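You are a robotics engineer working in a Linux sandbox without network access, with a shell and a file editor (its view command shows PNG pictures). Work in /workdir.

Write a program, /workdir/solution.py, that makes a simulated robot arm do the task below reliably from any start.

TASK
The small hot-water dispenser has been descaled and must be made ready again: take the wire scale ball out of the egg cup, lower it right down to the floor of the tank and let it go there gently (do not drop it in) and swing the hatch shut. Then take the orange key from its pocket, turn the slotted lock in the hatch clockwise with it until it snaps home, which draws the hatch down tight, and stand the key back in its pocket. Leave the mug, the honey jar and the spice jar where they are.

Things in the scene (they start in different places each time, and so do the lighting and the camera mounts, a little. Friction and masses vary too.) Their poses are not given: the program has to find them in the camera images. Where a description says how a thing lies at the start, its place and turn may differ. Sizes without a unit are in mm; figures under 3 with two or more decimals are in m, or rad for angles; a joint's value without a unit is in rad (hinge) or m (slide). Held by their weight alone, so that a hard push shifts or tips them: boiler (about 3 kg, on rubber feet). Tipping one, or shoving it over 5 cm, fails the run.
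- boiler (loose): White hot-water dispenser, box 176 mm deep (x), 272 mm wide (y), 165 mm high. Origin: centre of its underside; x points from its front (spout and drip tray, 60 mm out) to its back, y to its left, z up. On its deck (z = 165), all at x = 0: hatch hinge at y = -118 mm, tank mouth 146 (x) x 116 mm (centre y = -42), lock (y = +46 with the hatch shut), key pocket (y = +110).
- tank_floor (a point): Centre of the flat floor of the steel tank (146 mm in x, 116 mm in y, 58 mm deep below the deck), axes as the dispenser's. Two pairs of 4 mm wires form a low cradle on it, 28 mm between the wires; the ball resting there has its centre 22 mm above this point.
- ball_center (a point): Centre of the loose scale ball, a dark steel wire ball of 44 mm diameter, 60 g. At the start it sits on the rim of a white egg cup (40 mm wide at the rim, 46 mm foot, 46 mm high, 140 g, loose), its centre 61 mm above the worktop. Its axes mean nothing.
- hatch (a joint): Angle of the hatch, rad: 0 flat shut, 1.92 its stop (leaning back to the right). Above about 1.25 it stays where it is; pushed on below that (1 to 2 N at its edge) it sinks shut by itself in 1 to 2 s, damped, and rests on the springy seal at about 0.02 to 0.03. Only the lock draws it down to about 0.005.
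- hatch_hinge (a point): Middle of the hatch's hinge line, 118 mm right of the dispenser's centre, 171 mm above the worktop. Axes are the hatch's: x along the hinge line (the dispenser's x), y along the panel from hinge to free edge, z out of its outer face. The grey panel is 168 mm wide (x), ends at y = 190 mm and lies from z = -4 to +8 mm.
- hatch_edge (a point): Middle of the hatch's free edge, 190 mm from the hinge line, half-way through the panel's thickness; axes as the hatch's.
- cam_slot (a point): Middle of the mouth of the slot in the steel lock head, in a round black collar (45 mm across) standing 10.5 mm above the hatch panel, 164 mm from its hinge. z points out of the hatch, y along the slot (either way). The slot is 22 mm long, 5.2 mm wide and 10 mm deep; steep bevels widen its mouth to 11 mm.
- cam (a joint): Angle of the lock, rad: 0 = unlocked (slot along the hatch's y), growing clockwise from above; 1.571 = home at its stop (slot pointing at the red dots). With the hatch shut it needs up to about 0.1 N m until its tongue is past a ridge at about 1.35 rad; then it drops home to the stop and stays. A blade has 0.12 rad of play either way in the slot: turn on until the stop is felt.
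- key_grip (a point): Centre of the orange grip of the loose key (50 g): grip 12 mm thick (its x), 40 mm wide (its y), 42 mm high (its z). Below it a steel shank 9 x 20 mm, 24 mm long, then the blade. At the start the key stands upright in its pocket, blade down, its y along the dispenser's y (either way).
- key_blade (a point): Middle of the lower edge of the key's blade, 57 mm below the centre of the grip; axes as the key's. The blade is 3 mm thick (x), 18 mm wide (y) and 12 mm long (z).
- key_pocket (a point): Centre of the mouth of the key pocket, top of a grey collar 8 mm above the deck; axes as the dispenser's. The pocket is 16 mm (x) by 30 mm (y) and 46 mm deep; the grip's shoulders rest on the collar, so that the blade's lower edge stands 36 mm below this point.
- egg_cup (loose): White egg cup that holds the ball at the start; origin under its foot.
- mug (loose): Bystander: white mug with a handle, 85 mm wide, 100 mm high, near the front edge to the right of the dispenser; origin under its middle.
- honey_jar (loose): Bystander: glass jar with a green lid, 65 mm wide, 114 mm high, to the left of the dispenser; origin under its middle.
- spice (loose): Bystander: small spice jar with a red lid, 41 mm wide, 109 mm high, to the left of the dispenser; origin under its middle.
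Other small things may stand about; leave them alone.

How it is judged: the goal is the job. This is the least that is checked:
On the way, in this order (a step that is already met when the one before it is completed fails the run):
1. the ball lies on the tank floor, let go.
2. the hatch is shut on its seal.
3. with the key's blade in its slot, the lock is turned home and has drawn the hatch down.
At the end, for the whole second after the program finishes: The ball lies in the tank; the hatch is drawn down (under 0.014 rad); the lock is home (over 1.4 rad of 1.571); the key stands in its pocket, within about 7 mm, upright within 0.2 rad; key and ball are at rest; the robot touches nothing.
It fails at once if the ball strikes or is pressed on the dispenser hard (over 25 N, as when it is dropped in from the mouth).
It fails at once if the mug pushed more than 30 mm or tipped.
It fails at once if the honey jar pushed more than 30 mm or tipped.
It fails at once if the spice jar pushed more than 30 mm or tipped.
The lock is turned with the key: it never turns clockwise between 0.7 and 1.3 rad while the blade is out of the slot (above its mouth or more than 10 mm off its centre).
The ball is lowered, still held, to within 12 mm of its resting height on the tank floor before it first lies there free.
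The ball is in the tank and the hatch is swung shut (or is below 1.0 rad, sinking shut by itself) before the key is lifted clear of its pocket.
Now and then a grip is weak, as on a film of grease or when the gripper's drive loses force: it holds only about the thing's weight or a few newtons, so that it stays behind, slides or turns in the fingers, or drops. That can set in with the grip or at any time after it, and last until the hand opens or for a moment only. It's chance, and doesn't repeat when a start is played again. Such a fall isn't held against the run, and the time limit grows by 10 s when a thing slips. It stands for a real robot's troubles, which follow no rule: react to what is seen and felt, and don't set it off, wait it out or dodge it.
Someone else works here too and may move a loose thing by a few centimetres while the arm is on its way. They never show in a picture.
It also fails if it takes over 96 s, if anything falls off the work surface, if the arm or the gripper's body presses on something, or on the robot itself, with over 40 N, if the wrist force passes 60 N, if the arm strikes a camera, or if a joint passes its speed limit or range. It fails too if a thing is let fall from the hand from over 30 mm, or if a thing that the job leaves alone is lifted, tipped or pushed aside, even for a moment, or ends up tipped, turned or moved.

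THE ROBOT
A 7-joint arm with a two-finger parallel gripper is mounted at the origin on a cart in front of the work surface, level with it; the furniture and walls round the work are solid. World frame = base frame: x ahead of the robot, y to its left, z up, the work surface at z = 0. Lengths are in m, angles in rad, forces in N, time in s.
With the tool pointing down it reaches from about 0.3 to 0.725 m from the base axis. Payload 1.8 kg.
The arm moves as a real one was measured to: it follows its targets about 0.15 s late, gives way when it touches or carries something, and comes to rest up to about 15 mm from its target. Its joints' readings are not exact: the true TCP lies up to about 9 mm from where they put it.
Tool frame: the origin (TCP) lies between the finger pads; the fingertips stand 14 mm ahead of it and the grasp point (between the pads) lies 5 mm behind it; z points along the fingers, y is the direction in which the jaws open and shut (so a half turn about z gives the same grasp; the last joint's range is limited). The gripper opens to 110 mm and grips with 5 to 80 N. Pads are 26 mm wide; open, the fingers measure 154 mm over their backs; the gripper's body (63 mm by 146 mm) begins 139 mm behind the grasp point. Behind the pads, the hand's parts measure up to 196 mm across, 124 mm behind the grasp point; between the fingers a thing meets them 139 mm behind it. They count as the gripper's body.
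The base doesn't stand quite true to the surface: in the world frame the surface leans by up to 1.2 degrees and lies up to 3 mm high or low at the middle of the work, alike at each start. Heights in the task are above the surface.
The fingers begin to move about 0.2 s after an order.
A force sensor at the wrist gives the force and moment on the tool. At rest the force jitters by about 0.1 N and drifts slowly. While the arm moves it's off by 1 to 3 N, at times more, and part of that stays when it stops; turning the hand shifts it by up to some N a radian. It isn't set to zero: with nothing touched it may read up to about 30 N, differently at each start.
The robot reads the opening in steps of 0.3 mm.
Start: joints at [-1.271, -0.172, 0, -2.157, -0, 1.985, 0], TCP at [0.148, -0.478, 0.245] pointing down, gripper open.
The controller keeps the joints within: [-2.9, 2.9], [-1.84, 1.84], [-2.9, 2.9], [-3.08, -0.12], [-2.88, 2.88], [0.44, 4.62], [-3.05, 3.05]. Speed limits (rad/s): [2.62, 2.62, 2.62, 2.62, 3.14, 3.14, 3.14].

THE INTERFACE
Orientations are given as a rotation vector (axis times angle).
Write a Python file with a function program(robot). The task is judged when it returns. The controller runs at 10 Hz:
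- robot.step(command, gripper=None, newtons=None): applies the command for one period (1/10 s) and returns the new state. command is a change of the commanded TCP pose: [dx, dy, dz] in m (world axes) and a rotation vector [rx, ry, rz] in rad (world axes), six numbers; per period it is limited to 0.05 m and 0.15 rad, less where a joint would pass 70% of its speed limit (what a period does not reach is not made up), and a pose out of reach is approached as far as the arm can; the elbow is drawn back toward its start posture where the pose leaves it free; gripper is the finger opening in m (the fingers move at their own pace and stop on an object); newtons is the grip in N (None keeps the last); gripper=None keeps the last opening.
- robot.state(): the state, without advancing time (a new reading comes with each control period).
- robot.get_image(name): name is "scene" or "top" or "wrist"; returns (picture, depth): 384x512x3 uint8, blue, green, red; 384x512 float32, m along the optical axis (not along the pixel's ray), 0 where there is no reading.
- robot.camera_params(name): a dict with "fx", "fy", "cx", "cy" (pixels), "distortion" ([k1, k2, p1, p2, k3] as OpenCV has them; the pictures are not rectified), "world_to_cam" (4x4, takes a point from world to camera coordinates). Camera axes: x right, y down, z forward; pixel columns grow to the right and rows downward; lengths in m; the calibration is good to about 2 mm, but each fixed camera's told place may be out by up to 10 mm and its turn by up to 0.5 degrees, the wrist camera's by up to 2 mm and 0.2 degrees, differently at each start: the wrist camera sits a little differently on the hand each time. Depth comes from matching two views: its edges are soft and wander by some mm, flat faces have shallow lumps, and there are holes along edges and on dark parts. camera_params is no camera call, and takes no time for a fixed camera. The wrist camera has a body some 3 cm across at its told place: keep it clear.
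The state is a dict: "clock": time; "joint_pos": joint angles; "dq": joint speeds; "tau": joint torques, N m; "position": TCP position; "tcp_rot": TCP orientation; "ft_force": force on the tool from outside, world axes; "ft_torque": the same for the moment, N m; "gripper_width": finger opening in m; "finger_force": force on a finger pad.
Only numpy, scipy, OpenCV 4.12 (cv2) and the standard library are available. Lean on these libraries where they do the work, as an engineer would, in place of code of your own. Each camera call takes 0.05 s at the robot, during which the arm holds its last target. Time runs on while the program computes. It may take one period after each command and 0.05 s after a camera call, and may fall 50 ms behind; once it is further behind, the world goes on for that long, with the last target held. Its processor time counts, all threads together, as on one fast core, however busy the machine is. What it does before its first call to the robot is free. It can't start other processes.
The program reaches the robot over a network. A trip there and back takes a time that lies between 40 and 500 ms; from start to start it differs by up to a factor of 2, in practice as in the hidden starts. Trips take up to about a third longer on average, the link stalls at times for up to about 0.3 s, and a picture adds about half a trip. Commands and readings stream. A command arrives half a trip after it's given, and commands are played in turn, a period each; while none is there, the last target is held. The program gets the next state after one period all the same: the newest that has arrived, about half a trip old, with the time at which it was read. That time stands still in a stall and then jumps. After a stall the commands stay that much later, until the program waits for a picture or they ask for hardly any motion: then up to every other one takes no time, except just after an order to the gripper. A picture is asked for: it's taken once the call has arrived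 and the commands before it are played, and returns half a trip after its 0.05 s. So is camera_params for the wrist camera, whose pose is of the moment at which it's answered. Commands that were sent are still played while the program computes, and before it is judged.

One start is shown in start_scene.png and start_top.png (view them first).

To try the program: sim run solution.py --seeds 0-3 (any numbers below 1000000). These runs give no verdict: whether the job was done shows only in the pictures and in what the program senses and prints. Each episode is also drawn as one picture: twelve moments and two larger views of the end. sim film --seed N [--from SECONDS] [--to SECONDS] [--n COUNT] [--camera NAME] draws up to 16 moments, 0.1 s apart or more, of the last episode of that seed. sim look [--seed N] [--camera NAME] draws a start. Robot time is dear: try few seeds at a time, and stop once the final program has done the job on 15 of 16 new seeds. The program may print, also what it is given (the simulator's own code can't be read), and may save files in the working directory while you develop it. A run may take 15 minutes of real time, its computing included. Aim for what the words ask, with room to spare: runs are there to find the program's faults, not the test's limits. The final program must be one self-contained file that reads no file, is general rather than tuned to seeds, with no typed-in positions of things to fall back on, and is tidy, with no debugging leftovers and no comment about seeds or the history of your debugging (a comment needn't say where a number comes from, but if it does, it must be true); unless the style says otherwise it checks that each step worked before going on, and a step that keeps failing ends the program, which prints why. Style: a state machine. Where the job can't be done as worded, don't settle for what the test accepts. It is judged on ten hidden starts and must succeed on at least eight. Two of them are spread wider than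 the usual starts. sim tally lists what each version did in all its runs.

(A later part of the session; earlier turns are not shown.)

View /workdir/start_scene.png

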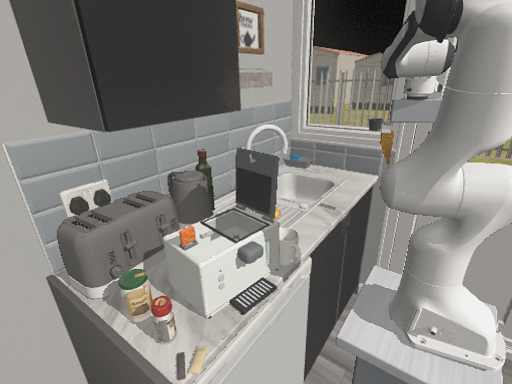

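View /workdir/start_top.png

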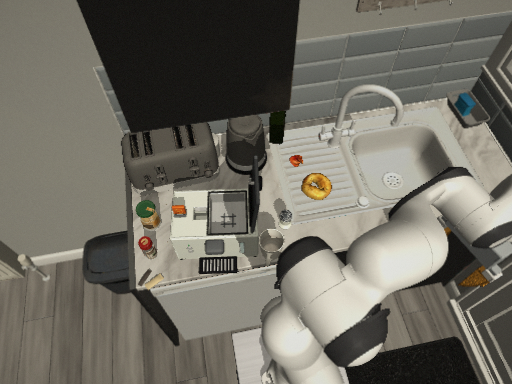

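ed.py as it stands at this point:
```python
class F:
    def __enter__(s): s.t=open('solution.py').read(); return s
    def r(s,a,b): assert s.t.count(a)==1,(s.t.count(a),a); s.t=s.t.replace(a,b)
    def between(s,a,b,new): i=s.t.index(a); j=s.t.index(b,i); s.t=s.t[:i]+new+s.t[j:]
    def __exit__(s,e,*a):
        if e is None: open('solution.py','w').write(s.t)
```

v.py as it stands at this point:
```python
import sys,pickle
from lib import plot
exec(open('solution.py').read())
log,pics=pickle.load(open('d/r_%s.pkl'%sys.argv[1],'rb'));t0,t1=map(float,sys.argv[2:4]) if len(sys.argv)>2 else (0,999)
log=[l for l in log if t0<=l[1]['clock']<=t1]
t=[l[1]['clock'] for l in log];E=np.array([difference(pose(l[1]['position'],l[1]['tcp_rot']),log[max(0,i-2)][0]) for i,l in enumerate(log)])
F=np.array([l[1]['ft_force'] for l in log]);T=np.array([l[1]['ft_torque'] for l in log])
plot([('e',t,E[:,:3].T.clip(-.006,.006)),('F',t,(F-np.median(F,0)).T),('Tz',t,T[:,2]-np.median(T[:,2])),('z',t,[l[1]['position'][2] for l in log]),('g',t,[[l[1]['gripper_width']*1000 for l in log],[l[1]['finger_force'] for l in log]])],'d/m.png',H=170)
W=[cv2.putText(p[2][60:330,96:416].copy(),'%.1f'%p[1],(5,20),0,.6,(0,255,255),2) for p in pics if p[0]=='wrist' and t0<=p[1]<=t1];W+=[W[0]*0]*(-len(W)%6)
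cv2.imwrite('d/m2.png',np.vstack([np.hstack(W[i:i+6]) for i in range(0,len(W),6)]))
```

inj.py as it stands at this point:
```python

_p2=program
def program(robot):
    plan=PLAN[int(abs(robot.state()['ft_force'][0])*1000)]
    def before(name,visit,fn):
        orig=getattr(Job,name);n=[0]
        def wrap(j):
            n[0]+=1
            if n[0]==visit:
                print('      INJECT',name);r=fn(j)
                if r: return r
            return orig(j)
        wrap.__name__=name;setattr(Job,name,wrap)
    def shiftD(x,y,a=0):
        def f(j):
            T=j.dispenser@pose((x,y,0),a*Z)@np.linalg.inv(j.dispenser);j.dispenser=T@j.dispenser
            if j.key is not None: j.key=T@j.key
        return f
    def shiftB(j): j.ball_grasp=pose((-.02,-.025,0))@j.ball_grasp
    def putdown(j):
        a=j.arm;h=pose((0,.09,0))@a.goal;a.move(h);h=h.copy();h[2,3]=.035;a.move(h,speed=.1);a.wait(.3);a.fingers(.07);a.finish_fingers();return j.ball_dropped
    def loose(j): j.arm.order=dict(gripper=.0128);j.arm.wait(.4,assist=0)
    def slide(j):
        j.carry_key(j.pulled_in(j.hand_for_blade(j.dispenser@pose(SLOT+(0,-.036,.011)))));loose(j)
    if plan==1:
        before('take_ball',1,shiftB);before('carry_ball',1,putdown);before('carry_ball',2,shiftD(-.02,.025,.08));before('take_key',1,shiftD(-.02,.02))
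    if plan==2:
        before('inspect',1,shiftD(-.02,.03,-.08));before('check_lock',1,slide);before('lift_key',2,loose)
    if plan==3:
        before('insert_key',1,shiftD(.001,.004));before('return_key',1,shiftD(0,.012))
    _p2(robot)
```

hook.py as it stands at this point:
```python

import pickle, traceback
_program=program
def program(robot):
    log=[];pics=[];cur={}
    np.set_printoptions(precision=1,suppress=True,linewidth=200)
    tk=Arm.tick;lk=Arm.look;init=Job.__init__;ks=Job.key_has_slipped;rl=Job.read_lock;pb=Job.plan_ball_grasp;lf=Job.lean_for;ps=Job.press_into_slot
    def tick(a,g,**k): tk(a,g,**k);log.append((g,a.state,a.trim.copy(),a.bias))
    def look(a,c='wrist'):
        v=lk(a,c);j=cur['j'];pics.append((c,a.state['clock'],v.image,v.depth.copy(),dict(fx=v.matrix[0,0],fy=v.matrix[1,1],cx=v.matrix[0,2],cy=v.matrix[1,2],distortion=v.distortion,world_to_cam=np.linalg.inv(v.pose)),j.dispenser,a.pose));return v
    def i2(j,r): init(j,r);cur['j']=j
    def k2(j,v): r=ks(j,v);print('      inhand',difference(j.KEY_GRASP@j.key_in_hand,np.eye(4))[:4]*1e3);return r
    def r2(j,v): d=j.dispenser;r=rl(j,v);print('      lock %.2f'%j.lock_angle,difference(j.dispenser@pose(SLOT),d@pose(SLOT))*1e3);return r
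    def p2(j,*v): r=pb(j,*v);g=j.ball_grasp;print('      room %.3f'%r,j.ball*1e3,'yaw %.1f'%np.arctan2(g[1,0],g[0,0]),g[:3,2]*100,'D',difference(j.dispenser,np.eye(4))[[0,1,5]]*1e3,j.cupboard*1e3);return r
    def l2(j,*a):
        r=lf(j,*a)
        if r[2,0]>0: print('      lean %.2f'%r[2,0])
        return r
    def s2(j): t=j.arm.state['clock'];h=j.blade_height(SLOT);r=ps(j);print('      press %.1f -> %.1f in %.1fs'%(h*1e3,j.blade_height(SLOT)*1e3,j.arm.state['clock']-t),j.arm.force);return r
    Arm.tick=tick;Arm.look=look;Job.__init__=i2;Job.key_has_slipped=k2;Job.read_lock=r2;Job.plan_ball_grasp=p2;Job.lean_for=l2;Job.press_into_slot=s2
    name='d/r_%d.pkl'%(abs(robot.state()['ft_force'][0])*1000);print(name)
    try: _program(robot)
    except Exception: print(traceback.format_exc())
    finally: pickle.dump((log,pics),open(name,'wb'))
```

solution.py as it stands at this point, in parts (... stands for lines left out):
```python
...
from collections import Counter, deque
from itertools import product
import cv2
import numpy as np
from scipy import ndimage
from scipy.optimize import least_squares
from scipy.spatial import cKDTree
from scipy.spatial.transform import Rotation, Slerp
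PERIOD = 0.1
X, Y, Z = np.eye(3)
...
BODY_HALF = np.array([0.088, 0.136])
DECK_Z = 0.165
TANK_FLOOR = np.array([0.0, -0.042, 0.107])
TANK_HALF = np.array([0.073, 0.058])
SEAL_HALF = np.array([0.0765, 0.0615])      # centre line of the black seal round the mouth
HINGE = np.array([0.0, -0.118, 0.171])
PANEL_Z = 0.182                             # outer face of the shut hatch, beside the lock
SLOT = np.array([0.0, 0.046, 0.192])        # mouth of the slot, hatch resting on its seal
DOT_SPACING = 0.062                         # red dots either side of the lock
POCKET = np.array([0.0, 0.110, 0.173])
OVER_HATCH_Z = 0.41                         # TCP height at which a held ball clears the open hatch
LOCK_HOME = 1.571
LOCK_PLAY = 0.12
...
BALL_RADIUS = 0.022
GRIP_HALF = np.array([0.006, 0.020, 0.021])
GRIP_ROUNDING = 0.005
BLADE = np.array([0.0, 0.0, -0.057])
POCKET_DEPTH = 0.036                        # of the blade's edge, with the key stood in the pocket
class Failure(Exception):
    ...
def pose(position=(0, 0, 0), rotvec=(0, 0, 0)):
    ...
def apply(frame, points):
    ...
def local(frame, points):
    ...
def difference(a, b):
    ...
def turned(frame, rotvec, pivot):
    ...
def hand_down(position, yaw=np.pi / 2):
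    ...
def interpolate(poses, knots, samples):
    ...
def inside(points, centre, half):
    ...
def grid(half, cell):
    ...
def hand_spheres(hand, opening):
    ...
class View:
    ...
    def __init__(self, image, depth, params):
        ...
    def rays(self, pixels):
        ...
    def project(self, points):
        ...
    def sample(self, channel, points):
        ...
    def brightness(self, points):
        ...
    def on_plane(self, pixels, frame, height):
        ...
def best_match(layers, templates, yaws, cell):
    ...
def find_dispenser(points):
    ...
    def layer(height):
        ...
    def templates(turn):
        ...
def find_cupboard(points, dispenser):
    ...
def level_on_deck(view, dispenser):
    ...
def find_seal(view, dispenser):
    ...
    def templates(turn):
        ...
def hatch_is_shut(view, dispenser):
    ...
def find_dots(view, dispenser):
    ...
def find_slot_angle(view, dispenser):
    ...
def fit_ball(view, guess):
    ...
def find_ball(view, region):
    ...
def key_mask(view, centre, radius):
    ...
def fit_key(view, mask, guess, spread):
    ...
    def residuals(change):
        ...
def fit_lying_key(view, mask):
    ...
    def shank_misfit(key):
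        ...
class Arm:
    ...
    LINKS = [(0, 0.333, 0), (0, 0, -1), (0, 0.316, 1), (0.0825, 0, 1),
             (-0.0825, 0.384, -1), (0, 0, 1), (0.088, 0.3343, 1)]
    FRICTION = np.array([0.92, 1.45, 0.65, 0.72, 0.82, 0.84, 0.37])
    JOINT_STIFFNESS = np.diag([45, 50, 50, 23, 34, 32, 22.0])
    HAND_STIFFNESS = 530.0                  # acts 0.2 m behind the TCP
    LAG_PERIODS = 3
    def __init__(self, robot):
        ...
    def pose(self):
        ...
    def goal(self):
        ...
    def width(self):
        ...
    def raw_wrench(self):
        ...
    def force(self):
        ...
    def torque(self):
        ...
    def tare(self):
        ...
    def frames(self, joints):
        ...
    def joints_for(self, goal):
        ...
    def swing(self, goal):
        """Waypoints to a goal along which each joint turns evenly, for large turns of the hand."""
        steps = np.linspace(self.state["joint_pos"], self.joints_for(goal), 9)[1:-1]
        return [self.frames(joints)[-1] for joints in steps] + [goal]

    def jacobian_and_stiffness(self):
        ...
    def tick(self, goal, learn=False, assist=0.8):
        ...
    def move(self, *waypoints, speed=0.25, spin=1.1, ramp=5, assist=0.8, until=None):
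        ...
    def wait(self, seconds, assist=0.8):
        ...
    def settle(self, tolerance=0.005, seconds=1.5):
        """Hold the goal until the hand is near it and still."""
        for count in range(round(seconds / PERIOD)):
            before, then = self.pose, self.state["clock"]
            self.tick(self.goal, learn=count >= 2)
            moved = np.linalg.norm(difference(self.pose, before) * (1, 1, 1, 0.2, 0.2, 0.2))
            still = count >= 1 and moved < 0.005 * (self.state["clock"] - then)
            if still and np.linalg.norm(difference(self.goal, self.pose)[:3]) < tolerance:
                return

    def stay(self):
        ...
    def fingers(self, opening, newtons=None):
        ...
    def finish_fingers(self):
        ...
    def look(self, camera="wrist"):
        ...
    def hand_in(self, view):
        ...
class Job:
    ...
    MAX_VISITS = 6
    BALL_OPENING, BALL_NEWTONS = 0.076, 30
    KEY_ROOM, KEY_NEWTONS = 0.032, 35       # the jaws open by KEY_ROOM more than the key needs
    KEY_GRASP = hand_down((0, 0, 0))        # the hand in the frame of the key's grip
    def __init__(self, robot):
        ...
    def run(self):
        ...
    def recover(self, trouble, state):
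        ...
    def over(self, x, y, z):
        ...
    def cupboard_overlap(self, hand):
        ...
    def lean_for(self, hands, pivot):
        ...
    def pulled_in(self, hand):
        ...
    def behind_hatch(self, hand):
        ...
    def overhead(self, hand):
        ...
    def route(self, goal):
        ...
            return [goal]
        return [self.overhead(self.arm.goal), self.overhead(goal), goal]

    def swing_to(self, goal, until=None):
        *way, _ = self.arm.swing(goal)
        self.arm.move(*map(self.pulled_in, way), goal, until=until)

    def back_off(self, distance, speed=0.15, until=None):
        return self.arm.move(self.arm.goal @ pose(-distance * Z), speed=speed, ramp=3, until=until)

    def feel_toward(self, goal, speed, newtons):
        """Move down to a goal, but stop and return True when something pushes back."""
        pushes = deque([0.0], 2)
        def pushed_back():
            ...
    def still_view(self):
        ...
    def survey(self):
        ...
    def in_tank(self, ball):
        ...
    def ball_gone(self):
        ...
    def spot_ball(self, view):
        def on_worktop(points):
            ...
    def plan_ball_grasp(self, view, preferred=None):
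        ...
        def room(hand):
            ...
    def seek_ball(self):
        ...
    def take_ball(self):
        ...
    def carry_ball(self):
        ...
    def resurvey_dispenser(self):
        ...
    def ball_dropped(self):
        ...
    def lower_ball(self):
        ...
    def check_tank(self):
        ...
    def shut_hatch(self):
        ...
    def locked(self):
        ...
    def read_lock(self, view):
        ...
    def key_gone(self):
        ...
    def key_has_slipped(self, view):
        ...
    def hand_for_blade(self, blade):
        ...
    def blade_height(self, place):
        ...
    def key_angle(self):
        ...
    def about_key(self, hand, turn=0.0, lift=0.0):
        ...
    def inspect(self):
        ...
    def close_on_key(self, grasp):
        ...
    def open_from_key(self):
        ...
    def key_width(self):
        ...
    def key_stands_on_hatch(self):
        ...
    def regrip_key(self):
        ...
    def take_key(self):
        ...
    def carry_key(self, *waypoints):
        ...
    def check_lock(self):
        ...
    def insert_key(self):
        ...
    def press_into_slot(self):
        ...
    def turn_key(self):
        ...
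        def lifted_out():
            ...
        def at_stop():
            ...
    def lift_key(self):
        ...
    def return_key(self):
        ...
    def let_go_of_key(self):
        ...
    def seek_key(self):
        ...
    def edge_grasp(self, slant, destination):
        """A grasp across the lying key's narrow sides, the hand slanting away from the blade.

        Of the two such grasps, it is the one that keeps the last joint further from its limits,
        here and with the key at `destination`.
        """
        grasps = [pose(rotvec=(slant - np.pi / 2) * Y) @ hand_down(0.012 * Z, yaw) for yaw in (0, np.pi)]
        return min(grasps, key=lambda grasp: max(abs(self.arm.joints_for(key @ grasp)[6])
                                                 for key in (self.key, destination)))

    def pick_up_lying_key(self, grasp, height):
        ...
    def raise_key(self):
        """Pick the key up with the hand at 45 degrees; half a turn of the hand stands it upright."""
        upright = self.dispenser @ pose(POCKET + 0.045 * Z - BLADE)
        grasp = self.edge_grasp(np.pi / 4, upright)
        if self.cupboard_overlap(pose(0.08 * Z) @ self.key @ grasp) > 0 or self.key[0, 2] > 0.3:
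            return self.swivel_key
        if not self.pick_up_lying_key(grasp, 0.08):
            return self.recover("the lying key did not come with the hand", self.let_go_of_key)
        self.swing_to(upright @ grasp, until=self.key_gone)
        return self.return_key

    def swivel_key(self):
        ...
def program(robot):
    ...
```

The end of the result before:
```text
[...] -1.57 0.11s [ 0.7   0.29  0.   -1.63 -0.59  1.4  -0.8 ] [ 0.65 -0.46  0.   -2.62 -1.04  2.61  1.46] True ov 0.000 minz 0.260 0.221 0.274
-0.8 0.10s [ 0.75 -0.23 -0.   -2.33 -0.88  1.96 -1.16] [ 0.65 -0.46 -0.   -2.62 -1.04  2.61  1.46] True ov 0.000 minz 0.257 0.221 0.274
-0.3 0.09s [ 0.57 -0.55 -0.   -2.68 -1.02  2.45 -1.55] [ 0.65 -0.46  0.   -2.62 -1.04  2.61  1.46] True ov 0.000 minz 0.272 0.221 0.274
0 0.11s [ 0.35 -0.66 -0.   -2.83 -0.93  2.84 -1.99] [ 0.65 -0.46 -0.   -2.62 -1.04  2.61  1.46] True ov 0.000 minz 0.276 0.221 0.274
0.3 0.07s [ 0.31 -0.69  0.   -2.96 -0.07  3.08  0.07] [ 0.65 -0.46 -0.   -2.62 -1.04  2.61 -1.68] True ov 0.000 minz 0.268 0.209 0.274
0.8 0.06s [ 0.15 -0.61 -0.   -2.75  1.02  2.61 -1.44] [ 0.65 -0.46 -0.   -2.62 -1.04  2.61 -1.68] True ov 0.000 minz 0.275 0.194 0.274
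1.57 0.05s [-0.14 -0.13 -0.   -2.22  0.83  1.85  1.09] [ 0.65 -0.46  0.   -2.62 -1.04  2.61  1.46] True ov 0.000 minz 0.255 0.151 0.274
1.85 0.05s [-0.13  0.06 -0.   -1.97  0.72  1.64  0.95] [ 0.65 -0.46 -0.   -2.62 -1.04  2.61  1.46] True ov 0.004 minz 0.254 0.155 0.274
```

```bash
cd /workdir; python3 - <<'E'
from ed import F
with F() as f:
    f.between("        *way, _ = self.arm.swing(goal)","    def back_off",'''        """Swing to a goal without dipping toward the dispenser or straying toward the cupboard."""
        lowest = min(self.arm.goal[2, 3], goal[2, 3])
        way = [self.pulled_in(pose(max(0, lowest - hand[2, 3]) * Z) @ hand)
               for hand in self.arm.swing(goal)]
        self.arm.move(*way, goal, spin=0.9, until=until)

''')
    f.r('"""Waypoints to a goal along which each joint turns evenly, for large turns of the hand."""\n','''"""Poses on the way to a goal that make each joint turn evenly, if the hand turns far."""
        if np.linalg.norm(difference(goal, self.goal)[3:]) < 0.5:
            return []
''')
    f.r("for joints in steps] + [goal]","for joints in steps]")
    f.r('''            if still and np.linalg.norm(difference(self.goal, self.pose)[:3]) < tolerance:
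                return
''','''            error = difference(self.goal, self.pose)
            if still and np.linalg.norm(error[:3]) < tolerance:
                return
        if np.linalg.norm(error * (1, 1, 1, 0.2, 0.2, 0.2)) > 0.012 and still:
            self.sent = self.pose           # the controller has cut some commands short
''')
E
python3 - <<'E'
s=open('/workdir/inj.py').read()
s=s.replace("    _p2(robot)\n","""    def topple(t):
        def f(j):
            j.carry_key(j.hand_for_blade(j.dispenser@pose((-.03*np.sign(t),-.03,.203))))
            j.arm.move(j.hand_for_blade(j.dispenser@pose((-.03*np.sign(t),-.03,.183),t*Y)),speed=.05);j.arm.wait(.3);j.arm.fingers(.1);j.arm.wait(.2);j.back_off(.05);return j.inspect
        return f
    if plan==4: before('lift_key',1,loose);before('return_key',1,topple(-.1))
    if plan==5: before('check_lock',1,topple(.08))
    _p2(robot)
""")
open('/workdir/inj.py','w').write(s)
E
{ cat solution.py hook.py; echo "PLAN={17659:4,2467:5}"; cat inj.py; } > devi.py; sim run devi.py --seeds 20,1
```

```text
seed 20: ran (106.27 s, 0.75 s of it while the program computed)
  peaks (forces smoothed over 0.04 s; joint_speed as a share of its limit): {'wrist_N': 12.73, 'joint_speed': 0.36}
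  printed:
    d/r_17659.pkl
      0.0 s  survey
      0.3 s  seek_ball
          room 0.025 [ 455.3 -240.2   56.2] yaw 1.4 [   0.   -0. -100.] D [480. 160. -40.] [618.5 472.1]
      3.7 s  take_ball
          room 0.025 [ 457.8 -237.4   57.4] yaw 1.4 [   0.   -0. -100.] D [480. 160. -40.] [618.5 472.1]
     10.6 s  carry_ball
     15.9 s  lower_ball
     21.6 s  check_tank
     22.6 s  shut_hatch
     28.1 s  inspect
          lock 0.16 [ 0.2 -0.7 -0.6  1.1  0.3  6.2]
     29.9 s  take_key
          inhand [ 0.4 -0.3  1.6 28.4]
     35.6 s  check_lock
          lock 0.17 [-0.1  0.1 -0.2  1.  -0.8  1.5]
          inhand [ 0.6 -0.1  1.7 -0.6]
     37.8 s  insert_key
          press -9.2 -> -9.4 in 0.3s [-0.4 -0.1  2.6]
          inhand [ 0.6 -0.2  1.7 11.3]
     41.6 s  turn_key
     46.5 s  lift_key
          INJECT lift_key
          inhand [ -3.9  -0.6 -10.1  91.4]
          inhand [-1.  -0.1 -9.1 25.2]
             the key slipped as it was lifted
     52.3 s  lift_key
          inhand [ 0.4 -1.3 -1.9 14.6]
     53.5 s  check_lock
          lock 1.55 [ 0.5  0.5  0.6 -0.7 -1.  -0.3]
          inhand [ 0.1 -1.3 -1.9 32. ]
     56.1 s  return_key
          INJECT return_key
     59.4 s  inspect
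          lock 1.58 [-0.1 -0.5 -0.3 -1.9  3.1 -0.1]
             the key is not in its pocket
     61.0 s  seek_key
     62.8 s  raise_key
          inhand [   0.     0.   -12.  -613.9]
             the lying key did not come with the hand
     69.7 s  let_go_of_key
     71.2 s  inspect
          lock 1.57 [-0.1  0.6  0.2  2.5 -1.4 -0.4]
             the key is not in its pocket
     74.6 s  seek_key
     76.3 s  raise_key
          inhand [   0.8   10.8   -4.2 -613.3]
     87.0 s  return_key
          inhand [   1.    10.7   -4.3 -587.7]
             the key did not go into its pocket
     91.3 s  return_key
          inhand [   1.1   10.6   -4.2 -596.7]
             the key did not go into its pocket
     94.2 s  return_key
          inhand [   1.    10.6   -4.4 -592.8]
             the key did not go into its pocket
     97.8 s  return_key
          inhand [   1.1   10.5   -4.4 -597.8]
             the key did not go into its pocket
    101.0 s  return_key
          inhand [   1.    10.6   -4.3 -591.8]
             the key did not go into its pocket
    Stopped: return_key keeps failing: the key did not go into its pocket.
seed 1: ran (90.27 s, 0.79 s of it while the program computed)
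  peaks (forces smoothed over 0.04 s; joint_speed as a share of its limit): {'wrist_N': 9.29, 'joint_speed': 0.3}
  printed:
    d/r_2467.pkl
      0.0 s  survey
      0.3 s  seek_ball
          room 0.025 [ 418.6 -182.8   55.7] yaw 1.4 [   0.   -0. -100.] D [485. 215. 200.] [622.9 460.8]
      3.6 s  take_ball
          room 0.025 [ 418.8 -180.8   57.7] yaw 1.4 [   0.   -0. -100.] D [485. 215. 200.] [622.9 460.8]
     10.4 s  carry_ball
     15.0 s  lower_ball
     20.9 s  check_tank
     21.8 s  shut_hatch
     27.4 s  inspect
          lock 0.15 [ 1.7 -1.7 -0.3  3.   2.3 -5.8]
     29.0 s  take_key
          inhand [-1.2  1.6  1.6 29. ]
     33.6 s  check_lock
          INJECT check_lock
     38.2 s  inspect
          lock 0.16 [ 0.1  0.5  0.1 -0.4 -1.4  5.6]
             the key is not in its pocket
     39.5 s  seek_key
     40.9 s  raise_key
     40.9 s  swivel_key
          inhand [   -0.6    -1.8    -8.4 -1209.8]
     53.3 s  seek_key
     59.5 s  raise_key
          inhand [ -0.1  -5.9 -11.1 523.5]
     70.3 s  return_key
          inhand [ -0.3  -5.6 -11.1 519.1]
             the key did not go into its pocket
     73.6 s  return_key
          inhand [ -0.5  -5.9 -11.  533.5]
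             the key did not go into its pocket
     76.5 s  return_key
          inhand [ -0.5  -5.7 -11.  525.3]
             the key did not go into its pocket
     79.5 s  return_key
          inhand [ -0.6  -5.9 -10.8 534.9]
             the key did not go into its pocket
     82.5 s  return_key
          inhand [  0.2  -5.7 -11.1 523.2]
             the key did not go into its pocket
     86.0 s  return_key
          inhand [ -0.2  -5.9 -11.  525.5]
             the key did not go into its pocket
    Stopped: return_key keeps failing: the key did not go into its pocket.
seed 1 drawn, picture: /workdir/pics/film_24_1.png
seed 20 drawn, picture: /workdir/pics/film_24_20.png
2 run
```

```bash
cd /workdir; python3 v.py 17659 62 90; cp d/m2.png d/m3.png; python3 v.py 2467 40 73; python3 -c "
import cv2,numpy as np
cv2.imwrite('d/m3.png',np.vstack([cv2.imread('d/m3.png'),cv2.imread('d/m2.png')]))"; sim film --seed 20 --from 80.5 --to 91 --n 9 --camera scene
```

View /workdir/d/m3.png

View /workdir/pics/part_3_20.png

```text
picture: /workdir/pics/part_3_20.png
```

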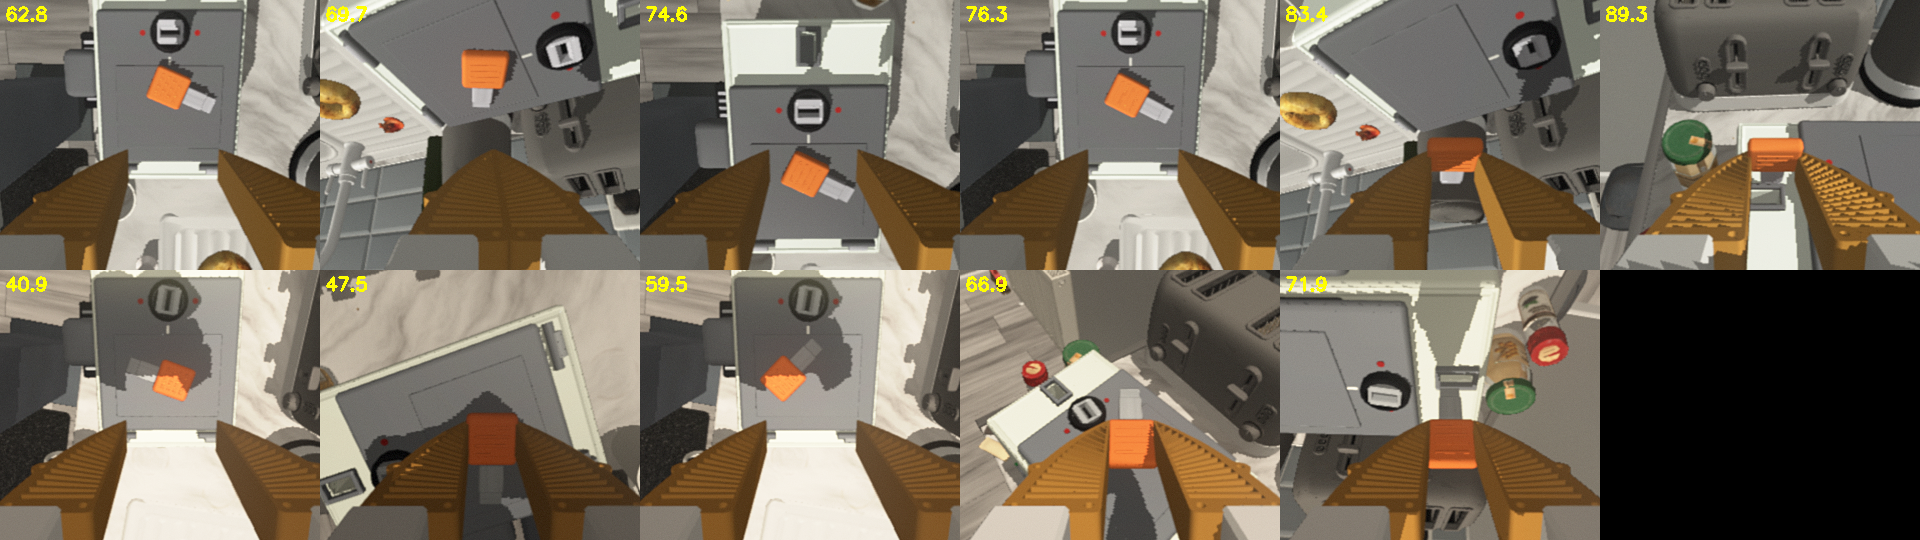

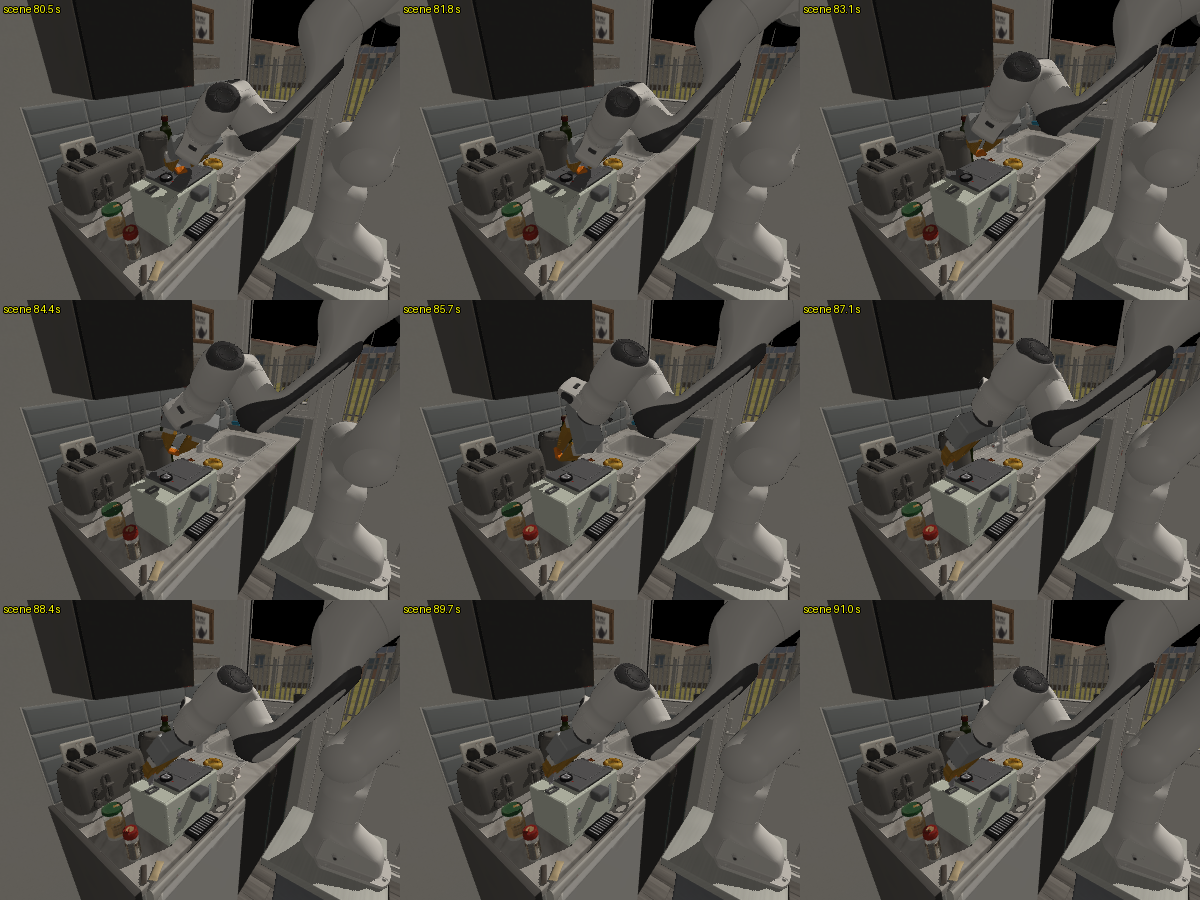

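```bash
cd /workdir; python3 - <<'E'
from ed import F
with F() as f:
    f.r("hand_down(0.012 * Z, yaw)","hand_down(0.006 * Z, yaw)")
    f.r("spin=0.9, until","spin=1.25, until")
    f.r('''        self.swing_to(upright @ grasp, until=self.key_gone)
        return self.return_key
''','''        # The joints' errors differ in this posture, so find the dispenser anew from it.
        hand = upright @ grasp
        lookout = pose(apply(self.dispenser, SLOT) - apply(hand, (0.014, 0, 0.13))) @ hand
        self.swing_to(lookout, until=self.key_gone)
        view = self.still_view()
        found = find_dots(view, level_on_deck(view, self.dispenser))
        if found is not None:
            self.dispenser = found
        return self.return_key
''')
E
sed -i 's/j.KEY_GRASP@/j.key_grasp@/; s/np.eye(4))\[:4\]/np.eye(4))[:5]/' hook.py; sed -i "s/before('lift_key',1,loose);before('return_key',1,topple(-.1))/before('check_lock',1,topple(-.1))/; s/if plan==5: before('check_lock',1/if plan==5: before('return_key',1/" inj.py
{ cat solution.py hook.py; echo "PLAN={17659:4,2467:5}"; cat inj.py; } > devi.py; sim run devi.py --seeds 20,1 | grep -v room
```

```text
seed 20: ran (79.46 s, 0.63 s of it while the program computed)
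  peaks (forces smoothed over 0.04 s; joint_speed as a share of its limit): {'wrist_N': 9.99, 'joint_speed': 0.37}
  printed:
    d/r_17659.pkl
      0.0 s  survey
      0.3 s  seek_ball
      3.7 s  take_ball
     10.8 s  carry_ball
     15.4 s  lower_ball
     21.0 s  check_tank
     22.1 s  shut_hatch
     27.6 s  inspect
          lock 0.17 [ 0.3 -0.7 -0.5 -0.   0.2  3.1]
     29.4 s  take_key
          inhand [ 0.3  0.1  1.8 12.4  0.1]
     34.9 s  check_lock
          INJECT check_lock
     39.6 s  inspect
          lock 0.17 [ 0.1 -0.5  0.1 -0.5  1.9  1.8]
             the key is not in its pocket
     41.2 s  seek_key
     43.0 s  raise_key
          inhand [ -2.6   0.4  20.    0.5 131.8]
     54.5 s  return_key
          inhand [ -2.9   0.1  19.7   0.4 143.1]
             the key did not go into its pocket
     59.6 s  return_key
          inhand [ -3.    0.2  19.8   0.3 140.1]
             the key did not go into its pocket
     63.3 s  return_key
          inhand [ -2.8   0.2  19.8   0.3 129.9]
             the key did not go into its pocket
     67.0 s  return_key
          inhand [ -2.9   0.2  19.7   0.2 129.5]
             the key did not go into its pocket
     70.5 s  return_key
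          inhand [ -2.8   0.1  19.8   0.1 120. ]
             the key did not go into its pocket
     74.2 s  return_key
          inhand [ -3.    0.1  19.7   0.1 143.6]
             the key did not go into its pocket
    Stopped: return_key keeps failing: the key did not go into its pocket.
seed 1: ran (95.12 s, 0.79 s of it while the program computed)
  peaks (forces smoothed over 0.04 s; joint_speed as a share of its limit): {'wrist_N': 10.74, 'joint_speed': 0.42}
  printed:
    d/r_2467.pkl
      0.0 s  survey
      0.3 s  seek_ball
      3.6 s  take_ball
     10.3 s  carry_ball
     14.9 s  lower_ball
     20.4 s  check_tank
     21.4 s  shut_hatch
     26.9 s  inspect
          lock 0.15 [ 1.7 -1.6 -0.5  4.7  1.8 -5.4]
     28.5 s  take_key
          inhand [-1.1  1.3  1.8 26.3 -0.2]
     33.1 s  check_lock
          lock 0.16 [-0.6  1.3  0.1  1.1 -2.1  5.8]
          inhand [-1.1  1.6  1.7  8.9 -0.4]
     35.3 s  insert_key
          press -9.5 -> -9.6 in 0.3s [-0.3 -0.1  2.6]
          inhand [-1.   1.5  1.8 17.  -0.4]
     38.9 s  turn_key
     43.8 s  lift_key
          inhand [-1.1  1.4  1.6 21.  -0.7]
     44.9 s  check_lock
          lock 1.57 [-0.3 -0.1  0.  -1.4  1.   0.7]
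          inhand [-1.2  1.5  1.8 13.1 -0.8]
     47.5 s  return_key
          INJECT return_key
     50.9 s  inspect
          lock 1.57 [ 1.8 -1.9  0.   0.5 -0.6 -8.8]
             the key is not in its pocket
     52.2 s  seek_key
     54.0 s  raise_key
     54.0 s  swivel_key
          inhand [ 2.7  0.7 -1.5  0.  -1.1]
     64.7 s  seek_key
     66.8 s  raise_key
          inhand [  6.8   0.5   9.9  -0.4 -24.6]
     77.1 s  return_key
          inhand [  6.5   0.6   9.8  -0.6 -24. ]
             the key did not go into its pocket
     81.3 s  return_key
          inhand [  6.7   0.6   9.7  -0.8 -29.9]
             the key did not go into its pocket
     84.1 s  return_key
          inhand [ 6.4  0.6  9.8 -0.7 -9.2]
             the key did not go into its pocket
     87.5 s  return_key
          inhand [  6.7   0.6   9.8  -0.8 -26. ]
             the key did not go into its pocket
     90.9 s  return_key
          inhand [  6.9   0.7   9.8  -0.9 -33.2]
             the key did not go into its pocket
    Stopped: return_key keeps failing: the key did not go into its pocket.
seed 1 drawn, picture: /workdir/pics/film_26_1.png
seed 20 drawn, picture: /workdir/pics/film_26_20.png
2 run
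```

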